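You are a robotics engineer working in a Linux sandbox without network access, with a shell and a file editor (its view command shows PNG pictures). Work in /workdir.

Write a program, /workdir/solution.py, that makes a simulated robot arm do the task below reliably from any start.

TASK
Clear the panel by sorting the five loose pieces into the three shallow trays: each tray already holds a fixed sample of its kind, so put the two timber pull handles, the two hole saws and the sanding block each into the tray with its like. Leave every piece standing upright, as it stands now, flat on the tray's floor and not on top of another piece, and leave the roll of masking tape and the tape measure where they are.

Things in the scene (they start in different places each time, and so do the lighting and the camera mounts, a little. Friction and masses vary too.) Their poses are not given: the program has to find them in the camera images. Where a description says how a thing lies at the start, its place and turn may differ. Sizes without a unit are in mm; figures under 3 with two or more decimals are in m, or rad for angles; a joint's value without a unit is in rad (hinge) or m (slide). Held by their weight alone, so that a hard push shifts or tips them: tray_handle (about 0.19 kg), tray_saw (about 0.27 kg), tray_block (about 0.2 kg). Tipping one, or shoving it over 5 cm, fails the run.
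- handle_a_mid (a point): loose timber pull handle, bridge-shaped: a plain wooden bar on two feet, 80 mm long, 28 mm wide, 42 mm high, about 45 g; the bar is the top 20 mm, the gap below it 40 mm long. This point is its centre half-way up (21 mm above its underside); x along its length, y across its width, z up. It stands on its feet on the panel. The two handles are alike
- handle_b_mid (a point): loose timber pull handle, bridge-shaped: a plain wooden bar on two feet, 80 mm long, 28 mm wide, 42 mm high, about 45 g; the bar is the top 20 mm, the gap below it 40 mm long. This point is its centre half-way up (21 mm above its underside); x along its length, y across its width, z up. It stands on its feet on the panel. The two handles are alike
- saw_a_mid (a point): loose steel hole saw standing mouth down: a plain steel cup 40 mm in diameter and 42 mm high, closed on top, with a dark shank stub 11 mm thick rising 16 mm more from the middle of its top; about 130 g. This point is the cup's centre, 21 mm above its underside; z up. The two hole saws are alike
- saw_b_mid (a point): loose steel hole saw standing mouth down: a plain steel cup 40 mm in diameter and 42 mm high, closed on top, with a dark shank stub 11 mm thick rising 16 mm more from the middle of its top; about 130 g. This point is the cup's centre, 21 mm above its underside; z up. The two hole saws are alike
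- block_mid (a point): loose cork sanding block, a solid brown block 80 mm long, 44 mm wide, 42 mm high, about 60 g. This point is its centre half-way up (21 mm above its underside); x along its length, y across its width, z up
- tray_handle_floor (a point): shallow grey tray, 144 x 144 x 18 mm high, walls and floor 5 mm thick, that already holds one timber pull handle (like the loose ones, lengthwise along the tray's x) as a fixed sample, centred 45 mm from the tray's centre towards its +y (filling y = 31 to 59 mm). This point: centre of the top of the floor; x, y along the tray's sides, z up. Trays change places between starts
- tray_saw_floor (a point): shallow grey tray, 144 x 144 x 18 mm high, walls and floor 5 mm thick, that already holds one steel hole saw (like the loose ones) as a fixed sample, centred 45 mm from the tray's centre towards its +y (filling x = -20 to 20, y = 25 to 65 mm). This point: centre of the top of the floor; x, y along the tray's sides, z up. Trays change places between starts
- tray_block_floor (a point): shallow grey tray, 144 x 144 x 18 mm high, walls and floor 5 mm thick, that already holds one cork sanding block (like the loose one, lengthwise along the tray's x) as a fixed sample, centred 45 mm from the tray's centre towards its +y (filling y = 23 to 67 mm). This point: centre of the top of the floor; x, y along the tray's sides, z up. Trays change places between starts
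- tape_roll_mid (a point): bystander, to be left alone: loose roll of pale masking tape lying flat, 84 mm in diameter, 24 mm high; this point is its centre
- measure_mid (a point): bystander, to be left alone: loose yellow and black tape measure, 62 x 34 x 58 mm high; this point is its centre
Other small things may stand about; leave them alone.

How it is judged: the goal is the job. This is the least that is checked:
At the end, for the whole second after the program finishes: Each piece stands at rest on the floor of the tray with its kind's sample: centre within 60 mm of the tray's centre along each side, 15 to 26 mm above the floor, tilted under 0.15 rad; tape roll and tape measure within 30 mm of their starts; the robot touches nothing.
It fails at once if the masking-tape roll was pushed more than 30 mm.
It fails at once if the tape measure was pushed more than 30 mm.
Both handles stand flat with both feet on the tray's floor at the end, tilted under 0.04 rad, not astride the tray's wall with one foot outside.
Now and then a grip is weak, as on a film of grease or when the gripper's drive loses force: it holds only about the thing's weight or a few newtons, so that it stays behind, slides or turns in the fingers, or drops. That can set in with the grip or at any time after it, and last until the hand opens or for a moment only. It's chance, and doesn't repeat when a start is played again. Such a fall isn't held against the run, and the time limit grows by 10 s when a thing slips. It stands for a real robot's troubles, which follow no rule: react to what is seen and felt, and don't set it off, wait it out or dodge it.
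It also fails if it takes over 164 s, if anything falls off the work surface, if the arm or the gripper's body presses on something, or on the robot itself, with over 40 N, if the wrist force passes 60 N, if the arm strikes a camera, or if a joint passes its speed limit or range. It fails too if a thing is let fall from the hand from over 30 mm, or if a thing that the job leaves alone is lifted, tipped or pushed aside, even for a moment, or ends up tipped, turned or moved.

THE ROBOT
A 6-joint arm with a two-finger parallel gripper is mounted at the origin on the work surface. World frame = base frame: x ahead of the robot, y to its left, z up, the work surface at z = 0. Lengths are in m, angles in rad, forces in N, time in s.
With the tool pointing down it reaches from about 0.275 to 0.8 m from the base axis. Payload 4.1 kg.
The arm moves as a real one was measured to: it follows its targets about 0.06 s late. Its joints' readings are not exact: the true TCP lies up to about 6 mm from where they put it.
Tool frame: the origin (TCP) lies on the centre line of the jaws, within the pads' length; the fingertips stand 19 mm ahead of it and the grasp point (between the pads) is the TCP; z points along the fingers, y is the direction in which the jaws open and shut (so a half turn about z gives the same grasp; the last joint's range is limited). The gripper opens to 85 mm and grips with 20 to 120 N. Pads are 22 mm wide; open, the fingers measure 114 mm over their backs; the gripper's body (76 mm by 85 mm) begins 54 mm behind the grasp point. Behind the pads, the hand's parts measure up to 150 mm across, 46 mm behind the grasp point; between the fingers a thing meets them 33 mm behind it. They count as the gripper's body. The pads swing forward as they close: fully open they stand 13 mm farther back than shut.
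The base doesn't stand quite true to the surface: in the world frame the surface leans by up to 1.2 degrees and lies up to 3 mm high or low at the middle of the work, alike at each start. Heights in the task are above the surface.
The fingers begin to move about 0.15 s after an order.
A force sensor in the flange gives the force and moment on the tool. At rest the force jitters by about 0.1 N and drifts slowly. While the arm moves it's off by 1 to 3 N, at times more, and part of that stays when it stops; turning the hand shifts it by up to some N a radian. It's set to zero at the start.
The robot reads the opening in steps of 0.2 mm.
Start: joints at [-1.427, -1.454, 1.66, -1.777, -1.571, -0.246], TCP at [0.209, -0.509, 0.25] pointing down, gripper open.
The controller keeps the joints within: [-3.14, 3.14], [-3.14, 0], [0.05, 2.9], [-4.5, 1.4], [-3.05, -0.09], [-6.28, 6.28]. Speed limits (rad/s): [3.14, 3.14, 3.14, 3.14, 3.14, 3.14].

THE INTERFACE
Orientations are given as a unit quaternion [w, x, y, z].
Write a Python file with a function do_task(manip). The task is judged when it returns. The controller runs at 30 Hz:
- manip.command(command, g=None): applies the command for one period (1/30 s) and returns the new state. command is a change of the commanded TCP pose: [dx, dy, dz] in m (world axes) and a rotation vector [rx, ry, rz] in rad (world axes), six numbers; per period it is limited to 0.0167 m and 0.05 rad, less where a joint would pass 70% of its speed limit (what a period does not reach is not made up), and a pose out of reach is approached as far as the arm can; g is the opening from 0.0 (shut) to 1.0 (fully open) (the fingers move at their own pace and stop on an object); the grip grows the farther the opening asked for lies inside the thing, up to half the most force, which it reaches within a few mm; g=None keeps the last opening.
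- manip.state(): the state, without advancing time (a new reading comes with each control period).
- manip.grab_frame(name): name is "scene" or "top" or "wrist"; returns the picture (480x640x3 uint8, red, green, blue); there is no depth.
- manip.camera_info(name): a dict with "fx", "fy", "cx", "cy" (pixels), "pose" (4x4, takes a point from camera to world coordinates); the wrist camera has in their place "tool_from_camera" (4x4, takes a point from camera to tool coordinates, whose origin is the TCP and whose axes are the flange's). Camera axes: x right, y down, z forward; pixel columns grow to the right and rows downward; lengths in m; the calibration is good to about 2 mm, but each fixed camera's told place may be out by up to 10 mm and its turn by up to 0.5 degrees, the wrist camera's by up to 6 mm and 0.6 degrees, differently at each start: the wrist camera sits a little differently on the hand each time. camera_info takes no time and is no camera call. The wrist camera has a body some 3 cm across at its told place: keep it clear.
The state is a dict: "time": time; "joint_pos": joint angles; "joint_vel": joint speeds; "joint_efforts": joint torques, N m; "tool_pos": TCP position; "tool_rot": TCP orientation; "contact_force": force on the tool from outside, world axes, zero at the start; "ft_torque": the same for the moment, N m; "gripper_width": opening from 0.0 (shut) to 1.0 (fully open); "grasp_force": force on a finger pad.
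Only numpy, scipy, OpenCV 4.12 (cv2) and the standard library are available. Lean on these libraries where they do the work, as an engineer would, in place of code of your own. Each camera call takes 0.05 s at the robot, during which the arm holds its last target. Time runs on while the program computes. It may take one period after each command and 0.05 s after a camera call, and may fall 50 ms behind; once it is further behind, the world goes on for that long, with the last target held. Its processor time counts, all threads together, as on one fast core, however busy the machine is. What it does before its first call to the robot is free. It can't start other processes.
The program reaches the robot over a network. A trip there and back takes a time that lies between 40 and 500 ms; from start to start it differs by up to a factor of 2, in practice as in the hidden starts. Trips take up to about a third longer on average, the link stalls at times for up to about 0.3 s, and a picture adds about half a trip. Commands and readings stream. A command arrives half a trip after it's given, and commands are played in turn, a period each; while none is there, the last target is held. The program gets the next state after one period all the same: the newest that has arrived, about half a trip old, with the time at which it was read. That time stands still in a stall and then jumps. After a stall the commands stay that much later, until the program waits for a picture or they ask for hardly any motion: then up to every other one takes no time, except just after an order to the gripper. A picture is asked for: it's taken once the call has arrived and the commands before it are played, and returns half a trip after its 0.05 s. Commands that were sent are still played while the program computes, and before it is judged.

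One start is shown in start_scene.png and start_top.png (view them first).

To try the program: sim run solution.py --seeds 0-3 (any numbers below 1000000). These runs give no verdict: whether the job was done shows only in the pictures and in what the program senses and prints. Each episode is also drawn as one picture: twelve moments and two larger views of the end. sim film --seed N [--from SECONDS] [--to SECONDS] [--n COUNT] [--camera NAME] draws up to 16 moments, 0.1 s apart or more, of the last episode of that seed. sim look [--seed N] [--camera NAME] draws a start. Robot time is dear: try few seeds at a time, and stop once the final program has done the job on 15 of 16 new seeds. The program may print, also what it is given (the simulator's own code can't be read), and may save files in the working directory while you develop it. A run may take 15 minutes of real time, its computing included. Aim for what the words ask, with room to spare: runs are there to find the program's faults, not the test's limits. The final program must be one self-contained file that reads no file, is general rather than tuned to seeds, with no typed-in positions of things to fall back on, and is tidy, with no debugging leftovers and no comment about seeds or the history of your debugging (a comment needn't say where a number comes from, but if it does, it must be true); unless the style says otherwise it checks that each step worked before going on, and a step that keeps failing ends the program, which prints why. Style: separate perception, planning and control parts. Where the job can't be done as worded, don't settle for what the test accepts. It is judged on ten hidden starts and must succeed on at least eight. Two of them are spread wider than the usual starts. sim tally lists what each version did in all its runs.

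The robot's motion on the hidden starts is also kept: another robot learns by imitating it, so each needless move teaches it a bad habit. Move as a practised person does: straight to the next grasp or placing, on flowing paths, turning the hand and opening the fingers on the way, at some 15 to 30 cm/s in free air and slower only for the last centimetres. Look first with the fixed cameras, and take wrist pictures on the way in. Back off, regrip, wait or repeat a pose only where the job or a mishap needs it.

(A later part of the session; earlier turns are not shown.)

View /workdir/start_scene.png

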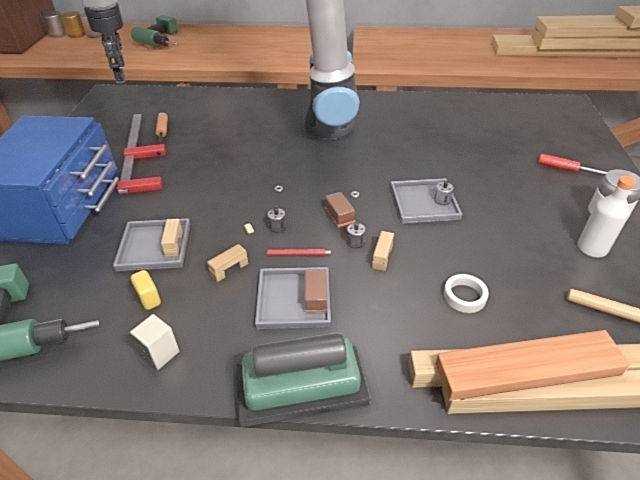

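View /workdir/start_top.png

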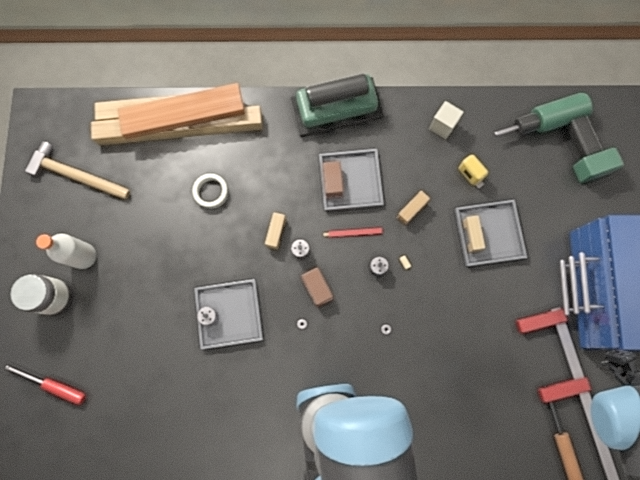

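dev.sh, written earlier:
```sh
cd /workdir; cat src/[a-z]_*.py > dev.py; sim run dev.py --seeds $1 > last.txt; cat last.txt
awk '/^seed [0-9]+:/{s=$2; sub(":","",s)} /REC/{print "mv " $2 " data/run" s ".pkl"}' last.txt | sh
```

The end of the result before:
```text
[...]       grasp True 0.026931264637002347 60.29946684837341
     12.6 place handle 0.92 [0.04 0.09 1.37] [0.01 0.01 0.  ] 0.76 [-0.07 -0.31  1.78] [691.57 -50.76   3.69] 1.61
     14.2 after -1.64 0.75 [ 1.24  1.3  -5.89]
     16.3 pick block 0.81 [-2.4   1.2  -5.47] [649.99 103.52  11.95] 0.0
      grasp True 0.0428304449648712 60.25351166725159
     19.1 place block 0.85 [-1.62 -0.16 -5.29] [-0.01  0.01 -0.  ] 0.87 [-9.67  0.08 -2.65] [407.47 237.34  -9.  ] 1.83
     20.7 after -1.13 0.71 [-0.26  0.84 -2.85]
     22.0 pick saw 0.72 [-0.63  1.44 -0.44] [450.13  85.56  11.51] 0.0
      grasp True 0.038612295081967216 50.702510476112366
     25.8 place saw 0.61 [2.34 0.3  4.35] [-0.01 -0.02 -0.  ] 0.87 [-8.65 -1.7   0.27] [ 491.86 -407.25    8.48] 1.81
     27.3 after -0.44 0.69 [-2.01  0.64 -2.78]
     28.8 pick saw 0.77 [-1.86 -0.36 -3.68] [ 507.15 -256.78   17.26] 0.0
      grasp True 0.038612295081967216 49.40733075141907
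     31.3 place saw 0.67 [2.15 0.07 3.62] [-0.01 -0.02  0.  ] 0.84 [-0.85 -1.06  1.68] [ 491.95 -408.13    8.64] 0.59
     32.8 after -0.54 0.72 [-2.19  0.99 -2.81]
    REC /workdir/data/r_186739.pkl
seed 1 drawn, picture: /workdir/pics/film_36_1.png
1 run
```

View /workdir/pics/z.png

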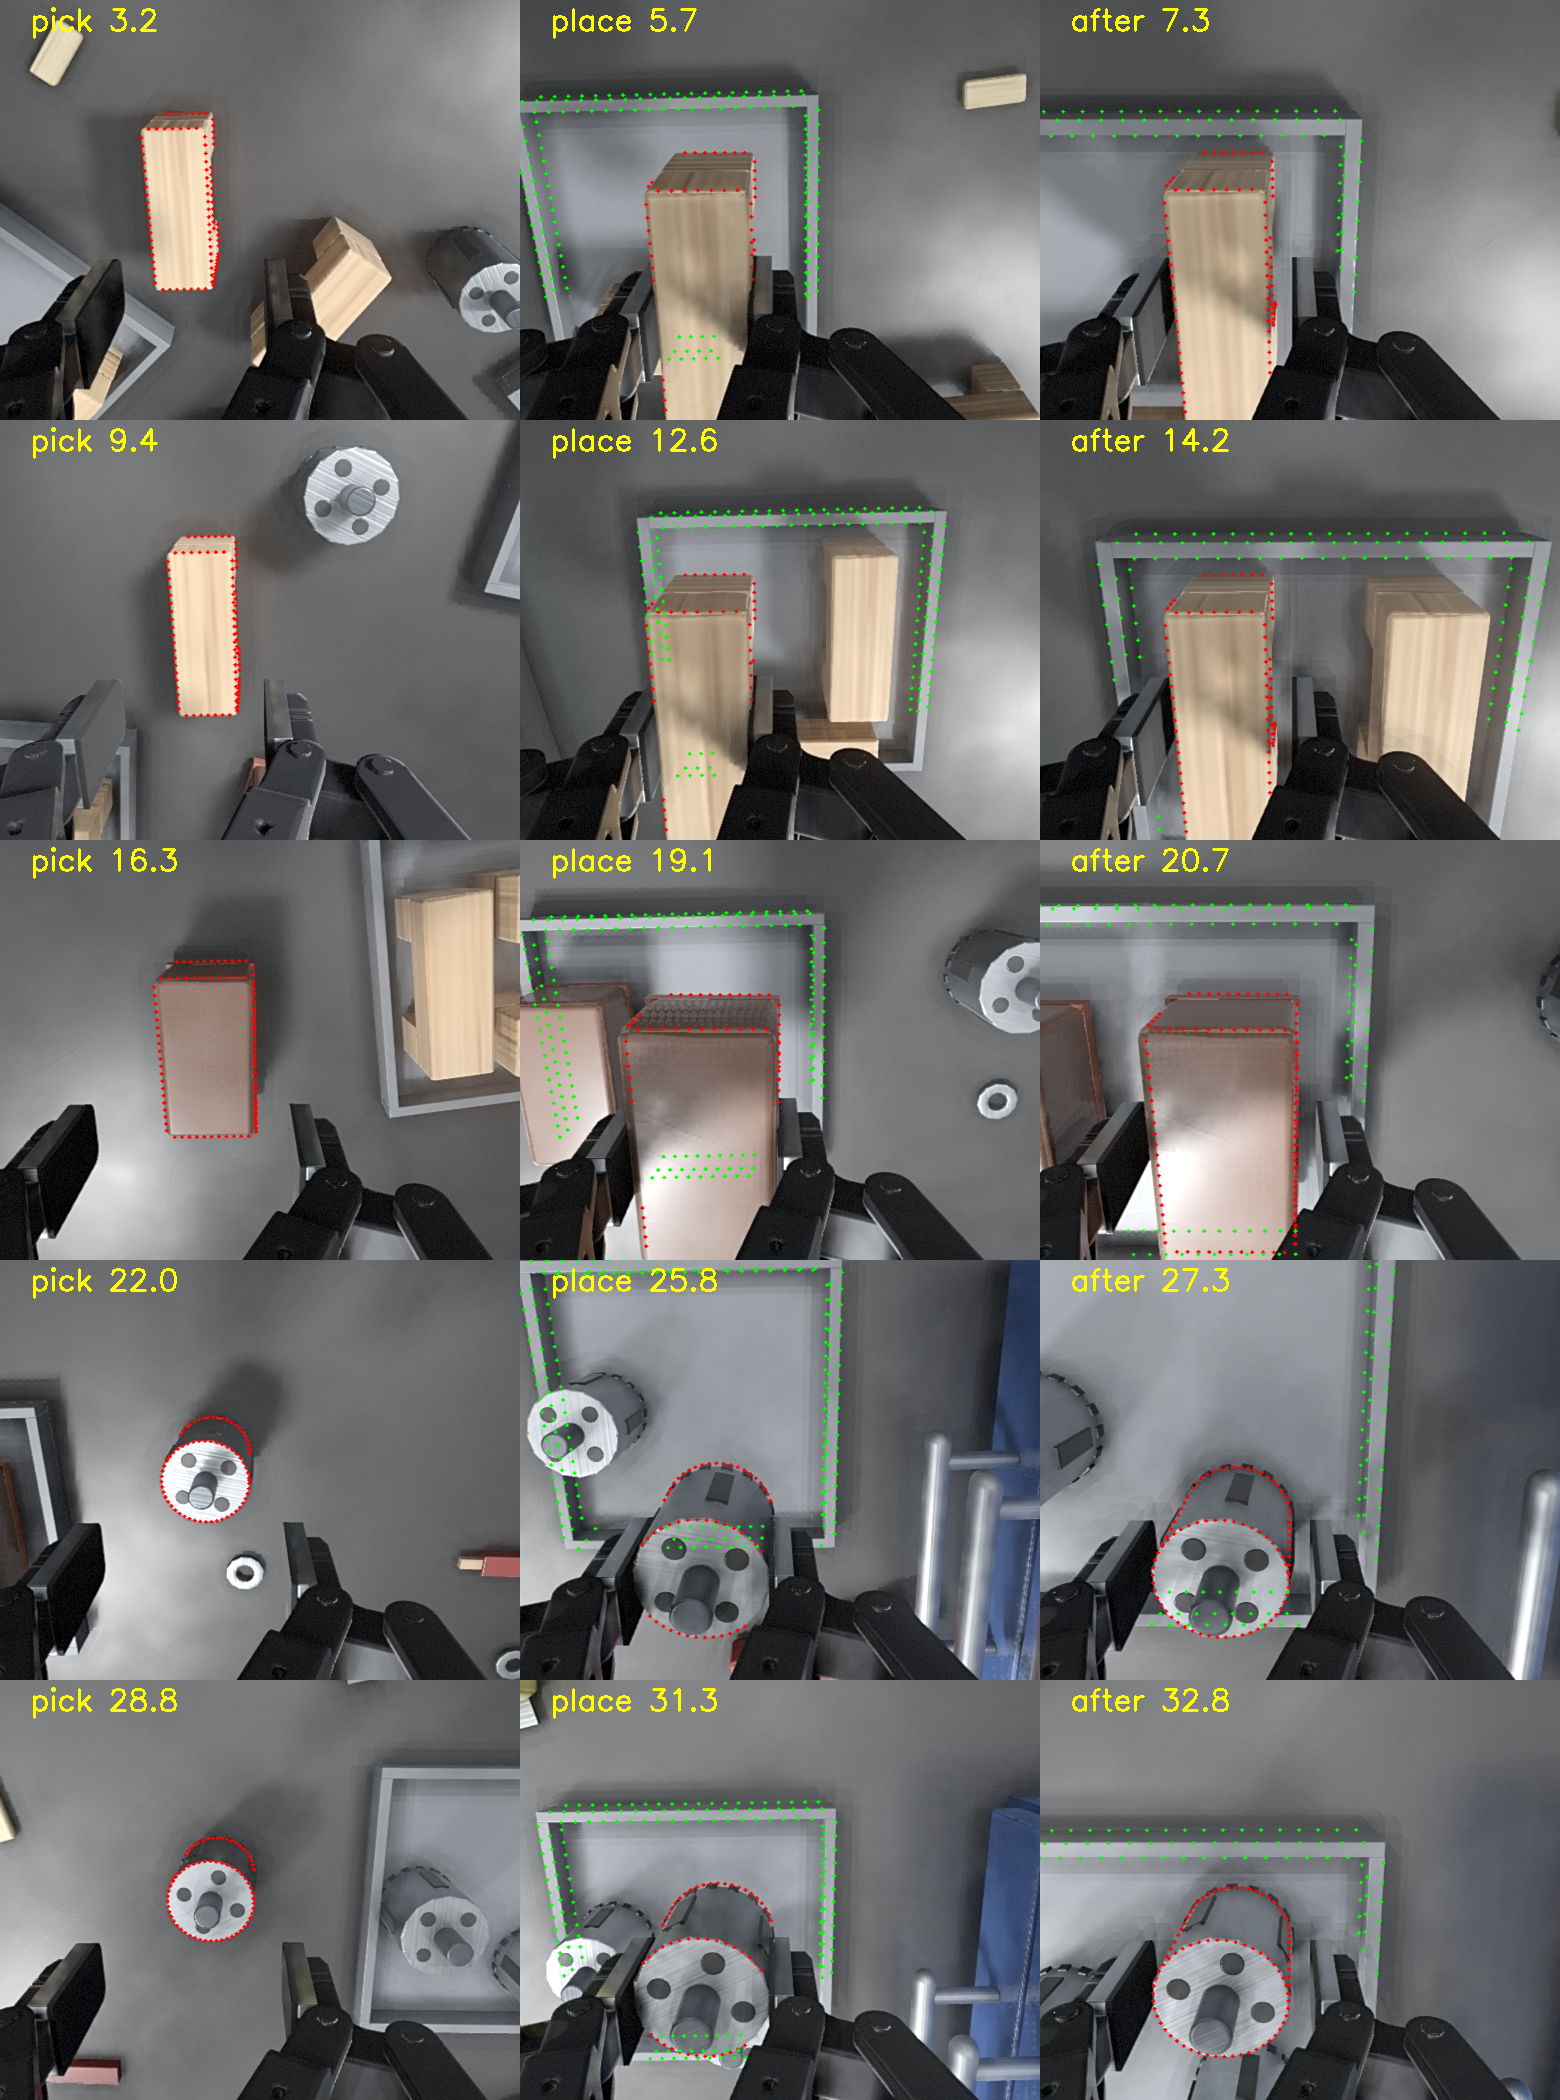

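```bash
cd /workdir; cat > tr.py <<'E'
import pickle,numpy as np,sys
np.set_printoptions(precision=1,suppress=True,linewidth=200)
R=pickle.load(open(f'data/run{sys.argv[1]}.pkl','rb'))
z=R['log'][0][2]['tool_pos'].copy()
for c,g,s in R['log']:
    z=z+c[:3]
    if float(sys.argv[2])<=s['time']<=float(sys.argv[3]): print('%.2f'%s['time'],'cmd z %.1f'%(z[2]*1000),s['tool_pos']*1000,'g %.0f w %.1f gf %.1f'%((g or 0)*85,s['gripper_width']*85,s['grasp_force']),s['contact_force'],s['ft_torque']*100)
E
python3 tr.py 1 3.6 4.7; python3 tr.py 1 6.2 7.6; sh dev.sh 2-7
```

```text
3.62 cmd z 54.0 [544.2 -49.2  76. ] g 48 w 48.0 gf 0.0 [-3.9 -0.7 -0.9] [-3.2  1.6 -4. ]
3.66 cmd z 48.2 [544.1 -49.1  68.8] g 48 w 48.0 gf 0.0 [-4.6 -0.3 -0.9] [-0.8  3.  -3. ]
3.69 cmd z 43.3 [544.  -49.1  61.8] g 48 w 48.0 gf 0.0 [-5.1 -0.8 -1.1] [ 0.9  2.3 -4.5]
3.73 cmd z 39.4 [543.9 -49.1  55.2] g 48 w 48.0 gf 0.0 [-3.6  0.2 -1.3] [-0.   2.6 -2.9]
3.76 cmd z 36.4 [543.9 -49.   49.3] g 48 w 48.0 gf 0.0 [-3.9  0.  -1.5] [ 1.7  2.3 -4. ]
3.79 cmd z 34.4 [543.8 -49.   44.2] g 48 w 48.0 gf 0.0 [-3.8 -0.1 -0.8] [-0.4  3.8 -5.5]
3.83 cmd z 33.2 [543.7 -49.   40. ] g 18 w 48.0 gf 0.0 [-4.2 -0.4 -1.5] [ 0.2  2.3 -4.6]
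3.86 cmd z 32.7 [543.7 -49.   36.8] g 18 w 48.0 gf 0.0 [-4.6 -0.3 -1.1] [-1.3  3.3 -2.5]
3.89 cmd z 32.5 [543.7 -49.   34.5] g 18 w 48.0 gf 0.0 [-4.6 -0.5 -0.6] [-0.3  5.4 -1.7]
3.92 cmd z 32.5 [543.7 -49.   33.2] g 18 w 48.0 gf 0.0 [-4.6 -0.4 -0.8] [-1.2  4.6 -2.6]
3.96 cmd z 32.5 [543.8 -49.   32.5] g 18 w 48.0 gf 0.0 [-4.6 -0.2 -0.5] [-2.2  4.3 -4. ]
3.99 cmd z 32.5 [543.8 -49.   32.3] g 18 w 48.0 gf 0.0 [-4.5 -0.3  0. ] [-1.   3.4 -2.8]
4.03 cmd z 32.5 [543.9 -49.1  32.3] g 18 w 45.6 gf 0.0 [-4.8 -0.5  0.1] [-1.2  3.7 -4.8]
4.06 cmd z 32.5 [543.9 -49.   32.4] g 18 w 40.9 gf 0.0 [-4.2 -0.1  0.1] [-1.   2.2 -5.2]
4.09 cmd z 32.5 [544.  -49.1  32.4] g 18 w 36.0 gf 0.0 [-4.4 -0.  -0. ] [-0.8  1.8 -2.4]
4.12 cmd z 32.5 [544.  -49.   32.5] g 18 w 31.1 gf 0.0 [-4.5 -0.3 -0.1] [-1.7  1.1 -4.4]
4.16 cmd z 32.5 [544.  -49.1  32.5] g 18 w 26.9 gf 60.2 [-5.1 -0.6  6.2] [-2.7 27.  -4. ]
4.19 cmd z 32.6 [544.1 -49.1  32.7] g 18 w 26.9 gf 59.2 [-4.6 -0.4  0.6] [-2.2  1.2 -3.6]
4.22 cmd z 33.0 [544.1 -49.1  32.6] g 18 w 26.9 gf 59.3 [-4.4 -0.5  2.2] [-2.8 -0.8 -3.4]
4.26 cmd z 34.2 [544.1 -49.1  32.7] g 18 w 26.9 gf 59.2 [-4.  -0.6  1.1] [-5.4 -8.2 -3.1]
4.29 cmd z 36.5 [544.  -49.1  32.7] g 18 w 26.9 gf 59.2 [-4.5 -0.1 -0.7] [ 0.7  4.4 -3.5]
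4.33 cmd z 39.9 [543.9 -49.   33.1] g 18 w 26.9 gf 59.2 [-4.6 -0.3 -1.1] [ 0.9  2.5 -4.8]
4.36 cmd z 44.7 [543.8 -49.   34.1] g 18 w 26.9 gf 59.2 [-4.2 -0.2 -1.3] [ 0.9  2.2 -4.5]
4.39 cmd z 50.8 [543.7 -49.   36.1] g 18 w 26.9 gf 59.2 [-4.7 -0.4 -1.4] [-1.2  5.1 -2.2]
4.42 cmd z 58.0 [543.6 -49.   39.2] g 18 w 26.9 gf 59.2 [-4.4 -1.3 -1.6] [-0.4  3.2 -2.9]
4.46 cmd z 66.2 [543.6 -49.   43.7] g 18 w 26.9 gf 59.2 [-4.5 -0.4 -1.8] [-0.3  3.7 -3.8]
4.49 cmd z 74.9 [543.6 -48.9  49.5] g 18 w 26.9 gf 59.2 [-4.3  0.4 -1.5] [-0.4  4.1 -1.5]
4.53 cmd z 83.7 [543.6 -49.   56.4] g 18 w 26.9 gf 59.2 [-2.9  0.2 -1.6] [-0.9  1.2 -2.9]
4.56 cmd z 92.4 [543.7 -49.   64.3] g 18 w 26.9 gf 59.2 [-3.7 -0.5 -0.7] [-1.2  0.9 -3.9]
4.59 cmd z 100.5 [543.8 -49.   72.9] g 18 w 26.9 gf 59.2 [-4.2 -1.  -0.4] [-0.4  0.7 -0.9]
4.62 cmd z 107.6 [543.9 -49.   81.8] g 18 w 26.9 gf 59.2 [-2.8 -0.5 -0.4] [-1.8  1.9 -3.7]
4.66 cmd z 113.6 [544.2 -49.1  90.5] g 18 w 26.9 gf 59.2 [-3.5 -0.8 -0.4] [-0.3  5.6 -4.4]
4.69 cmd z 118.4 [544.7 -49.1  98.8] g 18 w 26.9 gf 59.2 [-3.7 -1.3 -0.4] [ 0.4  7.3 -3.9]
6.20 cmd z 59.2 [664.6 -71.3  77.3] g 18 w 26.9 gf 59.0 [-1.4  0.5  0.4] [-3.6  0.5 -1.3]
6.23 cmd z 54.5 [664.5 -71.3  71.4] g 18 w 26.9 gf 59.0 [-1.1  0.6 -0.2] [-0.8  1.3 -2.7]
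6.27 cmd z 50.5 [664.5 -71.3  65.7] g 18 w 26.9 gf 59.0 [-1.  -0.2  0. ] [-2.9  1.6 -1.7]
6.30 cmd z 47.2 [664.4 -71.3  60.2] g 18 w 26.9 gf 59.0 [-0.5 -0.4 -1.3] [-1.2  3.2 -0.3]
6.33 cmd z 44.8 [664.3 -71.3  55.3] g 18 w 26.9 gf 59.0 [-1.2 -0.3 -1.7] [-2.5  1.7  0.9]
6.37 cmd z 43.2 [664.3 -71.2  51.1] g 18 w 26.9 gf 59.0 [-1.2 -0.3 -1.8] [0.2 0.5 0. ]
6.40 cmd z 42.2 [664.2 -71.2  47.7] g 18 w 26.9 gf 59.0 [-1.   0.4 -0.6] [-0.4  2.5 -1.3]
6.43 cmd z 41.5 [664.2 -71.3  45.1] g 18 w 26.9 gf 59.0 [-0.3  0.4 -1. ] [-1.7  0.2 -0.8]
6.47 cmd z 41.0 [664.2 -71.3  43.2] g 18 w 26.9 gf 59.0 [-0.7 -0.4 -1.4] [ 0.1 -0.7  0.5]
6.50 cmd z 40.5 [664.2 -71.3  42. ] g 18 w 26.9 gf 59.0 [-0.4 -0.7 -0.9] [0.4 1.1 0.7]
6.53 cmd z 40.1 [664.3 -71.3  41.3] g 18 w 26.9 gf 59.0 [-0.6 -0.3 -0.6] [ 1.4  0.1 -1.3]
6.57 cmd z 39.7 [664.3 -71.3  40.8] g 18 w 26.9 gf 59.0 [-0.5 -0.  -0.4] [-0.2  0.5 -2.8]
6.60 cmd z 39.3 [664.4 -71.3  40.4] g 18 w 26.9 gf 59.0 [-0.4 -0.1 -0.4] [-0.5  1.2 -0.1]
6.63 cmd z 38.9 [664.4 -71.3  40. ] g 18 w 26.9 gf 59.0 [-0.4 -0.3 -0.1] [-0.6 -1.2 -1.1]
6.67 cmd z 38.5 [664.4 -71.3  39.7] g 18 w 26.9 gf 59.0 [-0.7 -0.4  0.3] [ 0.5 -0.2  0.2]
6.70 cmd z 38.1 [664.4 -71.3  39.4] g 18 w 26.9 gf 59.0 [-1.  -0.7  0.1] [-2.   0.7 -1.9]
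6.73 cmd z 37.7 [664.4 -71.3  38.9] g 18 w 26.9 gf 59.0 [-0.9 -0.6  0.1] [-1.   1.6 -0.5]
6.77 cmd z 37.3 [664.4 -71.3  38.6] g 18 w 26.9 gf 59.0 [-0.7 -0.5  0.1] [-0.7  0.3 -2.2]
6.80 cmd z 36.9 [664.4 -71.3  38.2] g 18 w 26.9 gf 59.0 [-0.8 -0.1 -0.6] [-3.  -0.4 -0.6]
6.83 cmd z 36.5 [664.5 -71.3  37.8] g 18 w 26.9 gf 60.2 [-3.   0.5  7.9] [23.2 70.1 -0.7]
6.87 cmd z 37.8 [664.6 -71.4  37.8] g 18 w 26.9 gf 60.5 [-2.8  0.9 10.7] [29.8 82.3 -2.3]
6.90 cmd z 37.8 [664.8 -71.4  37.7] g 40 w 26.9 gf 61.0 [-4.   1.1 14.5] [ 39.8 109.8  -0.8]
6.93 cmd z 37.8 [664.8 -71.4  37.8] g 40 w 26.9 gf 60.0 [-1.9  0.4  7.2] [19.5 41.1 -2.2]
6.97 cmd z 37.8 [664.7 -71.4  38. ] g 40 w 26.9 gf 59.0 [-0.6 -0.1  0.5] [-1.7 -1.  -1.3]
7.00 cmd z 37.8 [664.6 -71.3  38. ] g 40 w 26.9 gf 59.0 [-0.6 -0.2 -0.1] [-2.   0.2  0.6]
7.03 cmd z 37.8 [664.6 -71.3  38. ] g 40 w 26.9 gf 59.1 [-0.1 -0.4  0.6] [-1.3 -3.1 -2. ]
7.07 cmd z 37.8 [664.6 -71.3  38. ] g 40 w 26.9 gf 59.1 [-0.2 -0.4  1. ] [ 0.1 -5.7 -2.9]
7.10 cmd z 37.8 [664.5 -71.3  37.9] g 40 w 29.4 gf 0.0 [-0.5 -0.3  0.2] [-1.2  0.3  0.4]
7.13 cmd z 37.8 [664.5 -71.3  37.9] g 40 w 34.1 gf 0.0 [-0.7 -0.2  0.5] [-0.5  1.6 -1.3]
7.17 cmd z 37.8 [664.5 -71.3  37.9] g 40 w 38.8 gf 0.0 [-0.6 -0.4  0.3] [-0.3 -0.1 -1.3]
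7.33 cmd z 37.9 [664.5 -71.3  37.9] g 48 w 40.1 gf 0.0 [-0.6 -0.3  0.2] [-0.7  0.2 -0.1]
7.37 cmd z 38.4 [664.4 -71.3  37.8] g 48 w 40.1 gf 0.0 [-0.7 -0.3  0.3] [-1.5  0.3 -2.5]
7.40 cmd z 39.6 [664.4 -71.3  37.8] g 48 w 40.1 gf 0.0 [-0.5 -0.4  0.2] [-1.2 -0.1 -1.5]
7.43 cmd z 41.9 [664.4 -71.3  38. ] g 48 w 40.1 gf 0.0 [-0.5 -0.2  0.1] [-0.5  0.2 -2.2]
7.47 cmd z 45.4 [664.4 -71.3  38.4] g 48 w 40.1 gf 0.0 [-0.6 -0.5 -0.2] [ 0.2  0.8 -2.2]
7.50 cmd z 50.3 [664.3 -71.3  39.4] g 48 w 40.1 gf 0.0 [-0.9 -0.3 -0.5] [-0.4  2.4 -1.2]
7.53 cmd z 56.4 [664.2 -71.3  41.4] g 48 w 43.5 gf 0.0 [-1.1 -0.5 -1.7] [-0.5  0.3 -0.5]
7.57 cmd z 63.6 [664.1 -71.2  44.6] g 48 w 47.4 gf 0.0 [-1.4 -0.6 -1.8] [ 0.5  2.3 -1.1]
7.60 cmd z 71.7 [664.1 -71.2  49.1] g 48 w 47.9 gf 0.0 [-0.9 -0.3 -2.1] [ 0.8  0.8 -1. ]
seed 2: ran (37.46 s, 0.28 s of it while the program computed)
  peaks (forces smoothed over 0.04 s; joint_speed as a share of its limit): {'wrist_N': 30.24, 'joint_speed': 0.51}
  printed:
      2.3 pick saw 0.71 [-8.95  5.39 -4.27] [ 441.92 -257.92   16.73] 0.0
      grasp True 0.03828782201405153 60.215678215026855
      5.2 place saw 0.6 [-0.06  0.67  1.09] [ 0.   -0.02 -0.  ] 0.89 [-4.42 -2.2   0.99] [570.31  36.51   2.14] 1.11
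      7.1 after -4.43 0.7 [ 0.13  0.65 -4.69]
      9.0 pick handle 0.98 [ 1.16 -1.34  0.41] [418.55 -56.61  17.93] 0.0
      grasp True 0.026931264637002347 59.87844407558441
     12.2 place handle 0.89 [-0.89  0.11 -1.13] [ 0. -0.  0.] 0.83 [-2.96 -1.08  3.57] [441.07 333.61   6.71] 1.71
     14.1 after None 0.93 [  2.39   0.27 -10.5 ]
     15.4 pick saw 0.73 [  2.27   2.84 -10.89] [462.58 177.47   9.54] 0.0
      grasp True 0.03845005854800936 60.21997690200806
     18.2 place saw 0.64 [1.77 0.62 4.32] [ 0.01 -0.02 -0.  ] 0.86 [-1.06 -1.07  2.14] [569.99  35.69   3.07] 1.14
     20.3 after -2.81 0.66 [-1.26  1.62 -5.46]
     21.7 pick handle 0.98 [-0.79 -2.53  1.89] [ 508.17 -102.32   18.94] 0.0
      grasp True 0.026931264637002347 58.97106349468231
     25.1 place handle 0.91 [-0.41 -0.04 -1.88] [-0.02  0.01  0.  ] 0.9 [ 0.62  0.42 -3.83] [443.12 335.35  -1.88] 2.41
     26.7 after -2.11 0.89 [ 0.31 -0.04 -2.15]
     28.8 pick block 0.83 [ 0.66  2.03 -7.22] [613.72 290.96  10.62] 0.0
      grasp True 0.0428304449648712 62.26408839225769
     33.3 place block 0.93 [-1.18  0.2  -1.09] [0.   0.02 0.  ] 0.92 [-1.62  3.94  5.56] [ 571.45 -397.05    7.8 ] 3.54
     35.4 after -3.28 0.84 [ -4.63   2.53 -11.3 ]
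    REC /workdir/data/r_684689.pkl
seed 3: ran (36.62 s, 0.28 s of it while the program computed)
  peaks (forces smoothed over 0.04 s; joint_speed as a share of its limit): {'wrist_N': 28.12, 'joint_speed': 0.39}
  printed:
      3.0 pick handle 0.97 [-1.78 12.27 -2.84] [ 490.32 -112.95   18.16] 0.0
      grasp True 0.026931264637002347 59.03016686439514
      5.5 place handle 0.93 [0.95 0.03 1.64] [0.01 0.01 0.  ] 0.78 [-6.5  -0.99 -3.23] [513.37  83.26  -0.95] 0.81
      6.9 after 2.23 0.85 [ 1.14  1.19 -2.18]
      8.5 pick block 0.82 [ 4.68 -1.58 -1.92] [383.32 211.74  13.  ] 0.0
      grasp True 0.0428304449648712 61.7895770072937
     11.6 place block 0.91 [-0.86  0.03 -1.3 ] [-0.   -0.01  0.  ] 0.86 [ 2.01 -0.01  1.59] [394.68 355.71  -2.53] 1.95
     13.4 after -2.53 0.79 [-2.89  1.27 -7.01]
     15.2 pick saw 0.75 [ 3.46  2.48 -3.98] [635.99 252.05  10.42] 0.0
      grasp True 0.03828782201405153 60.36912560462952
     19.7 place saw 0.69 [1.49 0.16 2.58] [-0.02 -0.01 -0.  ] 0.88 [0.82 0.31 5.01] [ 536.63 -451.34   10.13] 2.88
     21.4 after -1.61 0.49 [-1.29 -0.09 -3.32]
     23.3 pick handle 0.97 [ 1.43 -1.73 -1.02] [ 549.4  -258.15   20.17] 0.0
      grasp True 0.027417974238875882 18.828453719615936
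     26.3 place handle 0.91 [-0.12  0.02  0.08] [ 0.01  0.   -0.  ] 0.94 [ 1.08 -1.91  2.92] [518.64  81.57   2.17] 1.28
     28.1 after -2.63 0.87 [-0.04  1.11 -2.69]
     29.5 pick saw 0.76 [ 1.91 -3.22 -2.26] [561.55 -95.35  16.05] 0.0
      grasp True 0.03828782201405153 60.89221715927124
     32.9 place saw 0.6 [1.17 0.13 2.85] [-0.01 -0.    0.  ] 0.74 [-5.67  2.41  1.93] [ 531.67 -450.36   10.11] 1.85
     34.5 after -0.71 0.6 [-2.99 -1.79 -4.8 ]
    REC /workdir/data/r_941188.pkl
seed 4: ran (34.66 s, 0.56 s of it while the program computed)
  peaks (forces smoothed over 0.04 s; joint_speed as a share of its limit): {'wrist_N': 12.03, 'joint_speed': 0.42}
  printed:
      3.0 pick block 0.83 [ 2.92 -1.43 -2.28] [ 659.65 -279.23   18.72] 0.0
      grasp True 0.0428304449648712 62.57910132408142
      5.8 place block 0.8 [-2.45 -0.25 -7.62] [-0.01  0.    0.  ] 0.82 [ 8.19  2.42 -2.82] [ 506.78 -398.58   -0.09] 1.88
      7.4 after -1.82 0.81 [-3.51  3.85 -6.04]
      9.2 pick handle 0.94 [ 2.44  4.29 -1.66] [ 543.09 -156.     16.35] 0.0
      grasp True 0.026931264637002347 58.9199298620224
     13.1 place handle 0.87 [ 1.06  0.28 -0.36] [-0.01 -0.01  0.  ] 0.83 [-9.37 -2.47 -2.64] [429.18 416.94  -2.05] 2.75
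     14.9 after -4.62 0.73 [-0.42 -6.78 -2.18]
     16.4 pick handle 0.96 [ 9.66  3.11 -3.11] [557.87 261.91  12.48] 0.0
      grasp True 0.026931264637002347 58.94497275352478
     19.1 place handle 0.9 [-0.66  0.36 -2.34] [ 0.01 -0.   -0.01] 0.95 [-4.54 -0.5   0.57] [429.14 417.85  -2.48] 1.24
     20.9 after None 0.81 [-0.03 -0.17 -4.33]
     22.8 pick saw 0.72 [ 6.65  4.55 -4.31] [595.2  177.23  10.64] 0.0
      grasp True 0.03828782201405153 60.19748568534851
     25.4 place saw 0.64 [0.59 0.22 2.23] [ 0.01 -0.01 -0.  ] 0.79 [1.49 1.62 3.88] [616.67   1.44   2.6 ] 0.77
     27.1 after -2.64 0.76 [ 0.15  0.57 -3.7 ]
     28.3 pick saw 0.72 [ 4.01  1.57 -2.74] [486.59  28.21  12.28] 0.0
      grasp True 0.03828782201405153 60.112990736961365
     30.8 place saw 0.62 [ 0.79 -0.06  2.71] [-0.02 -0.01  0.  ] 0.84 [0.64 0.19 4.16] [616.29   0.41   3.59] 0.92
     32.5 after -3.78 0.58 [-0.01  1.3  -5.5 ]
    REC /workdir/data/r_375158.pkl
seed 5: ran (34.63 s, 0.33 s of it while the program computed)
  peaks (forces smoothed over 0.04 s; joint_speed as a share of its limit): {'wrist_N': 50.81, 'joint_speed': 0.46}
  printed:
      3.1 pick block 0.87 [ 1.7   1.67 -6.27] [419.24 -24.02  14.73] 0.0
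      grasp True 0.0428304449648712 61.51284098625183
      5.9 place block 0.79 [-2.37  0.11 -9.61] [ 0.01 -0.02 -0.  ] 0.6 [5.41 3.37 2.99] [668.59 -28.65   2.  ] 2.12
      7.8 after None 0.78 [ 2.36 -0.14 -4.24]
      9.4 pick handle 0.96 [-2.06  0.63  2.53] [ 666.76 -197.49   19.99] 0.0
      grasp True 0.0267690281030445 61.21079206466675
     12.1 place handle 0.91 [-0.92  0.57 -2.81] [ 0.    0.02 -0.  ] 0.8 [3.32 1.16 0.15] [ 424.51 -270.91    1.47] 1.23
     14.0 after None 0.8 [0.26 5.05 0.48]
     15.7 pick saw 0.74 [-1.33 -2.26 -2.71] [510.27 -68.2   14.04] 0.0
      grasp True 0.038612295081967216 50.237823128700256
     18.9 place saw 0.64 [0.53 0.18 2.93] [-0.01 -0.01 -0.  ] 0.74 [-6.11 -0.94  1.52] [553.95 323.18  -1.64] 1.39
     20.6 after -2.4 0.64 [ 0.29 -2.05 -4.99]
     22.1 pick saw 0.81 [ 0.7   2.68 -3.93] [411.98 275.62   8.84] 0.0
      grasp True 0.038612295081967216 51.11624479293823
     24.4 place saw 0.69 [1.75 0.17 4.35] [ 0.01 -0.01  0.  ] 0.92 [-0.99 -0.03  0.23] [554.7  324.35  -3.22] 0.65
     25.9 after 0.09 0.57 [ 0.91 -0.75 -1.36]
     27.7 pick handle 0.98 [-0.48  2.96 -1.55] [682.82 111.6   15.15] 0.0
      grasp True 0.026931264637002347 60.924450159072876
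     31.3 place handle 0.9 [-0.75  0.59 -2.7 ] [ 0.    0.01 -0.  ] 0.88 [ 2.39  1.36 -2.7 ] [ 427.12 -270.17   -1.89] 1.95
     32.5 after 4.69 0.84 [0.44 2.78 6.54]
    REC /workdir/data/r_385418.pkl
seed 6: stopped at 21.17 s: the force at the wrist passed 60 N (21.17 s, 0.27 s of it while the program computed)
  peaks (forces smoothed over 0.04 s; joint_speed as a share of its limit): {'wrist_N': 60.45, 'joint_speed': 0.44}
  printed:
      3.4 pick block 0.84 [  2.13   8.51 -11.82] [452.89   0.26   9.18] 0.0
      grasp True 0.042992681498829045 60.91900706291199
      6.4 place block 0.82 [0.81 0.05 4.24] [-0.    0.01  0.  ] 0.88 [-1.6  -2.1   1.28] [706.95 -72.41  -5.08] 2.49
      7.6 after 3.78 0.78 [-1.34  2.51 -2.92]
      9.7 pick handle 0.97 [0.36 0.47 2.67] [673.29 228.1   13.  ] 0.0
      grasp True 0.026931264637002347 61.12592697143555
     14.1 place handle 0.92 [ 0.84  0.12 -0.11] [-0.    0.02 -0.  ] 0.7 [1.63 2.48 7.2 ] [ 496.26 -419.59   -1.28] 3.02
     15.2 after 8.49 0.84 [-1.02 -1.04  3.03]
     17.1 pick handle 0.97 [-2.29 -0.86  7.34] [ 463.4  -256.94   19.67] 0.0
      grasp True 0.026931264637002347 58.95232021808624
     20.1 place handle 0.94 [1.04 0.21 0.59] [ 0.    0.02 -0.  ] 0.69 [ 3.09 -0.38  0.63] [ 498.16 -420.81    0.54] 1.38
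seed 7: ran (36.0 s, 0.38 s of it while the program computed)
  peaks (forces smoothed over 0.04 s; joint_speed as a share of its limit): {'wrist_N': 17.82, 'joint_speed': 0.31}
  printed:
      2.6 pick block 0.81 [ -1.31  10.04 -15.49] [ 482.01 -183.85    5.51] 0.0
      grasp True 0.043154918032786885 59.683175683021545
      6.4 place block 0.72 [1.53 0.09 5.09] [ 0.   -0.01 -0.  ] 0.97 [-0.49 -4.98  4.86] [498.85 371.92  -3.76] 3.1
      8.3 after None 0.76 [-1.04  0.77 -4.34]
      9.8 pick saw 0.75 [-0.93  1.37 -0.41] [364.78 248.17  10.1 ] 0.0
      grasp True 0.038612295081967216 50.11524975299835
     12.6 place saw 0.71 [2.49 0.09 4.02] [-0.01 -0.01 -0.  ] 0.84 [-0.33 -0.86  6.45] [540.   127.38  -0.17] 0.81
     14.1 after 0.3 0.66 [-2.37  0.9  -2.81]
     15.3 pick saw 0.68 [-1.06 -2.02  1.9 ] [407.81  97.96  11.49] 0.0
      grasp True 0.038612295081967216 50.8061957359314
     17.8 place saw 0.6 [2.24 0.7  3.88] [-0.01 -0.01  0.  ] 0.95 [ 0.03 -1.25  4.  ] [540.14 126.48   0.02] 0.66
     19.4 after -0.85 0.59 [ 0.55 -1.09 -0.04]
     21.5 pick handle 0.96 [ 2.62  2.44 -1.72] [648.5  263.47  14.76] 0.0
      grasp True 0.0267690281030445 61.091201305389404
     25.8 place handle 0.9 [-1.27  0.15 -3.13] [ 0.02  0.01 -0.01] 0.71 [-8.74 -0.73 11.1 ] [ 521.18 -403.07    2.49] 2.53
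     27.1 after 3.5 0.8 [-0.1  -0.13  3.85]
     29.0 pick handle 0.97 [ 3.32 -3.85  2.34] [ 643.72 -140.14   18.42] 0.0
      grasp True 0.026931264637002347 61.044108867645264
     32.0 place handle 0.88 [-0.2   0.25 -1.82] [-0.01  0.02  0.  ] 0.8 [ 3.5   0.8  13.49] [ 528.8  -403.02   12.47] 1.53
     33.9 after None 0.68 [-0.26  0.79 -5.17]
    REC /workdir/data/r_759093.pkl
seed 2 drawn, picture: /workdir/pics/film_42_2.png
seed 3 drawn, picture: /workdir/pics/film_42_3.png
seed 4 drawn, picture: /workdir/pics/film_42_4.png
seed 5 drawn, picture: /workdir/pics/film_42_5.png
seed 6 drawn, picture: /workdir/pics/film_42_6.png
seed 7 drawn, picture: /workdir/pics/film_42_7.png
6 run
```

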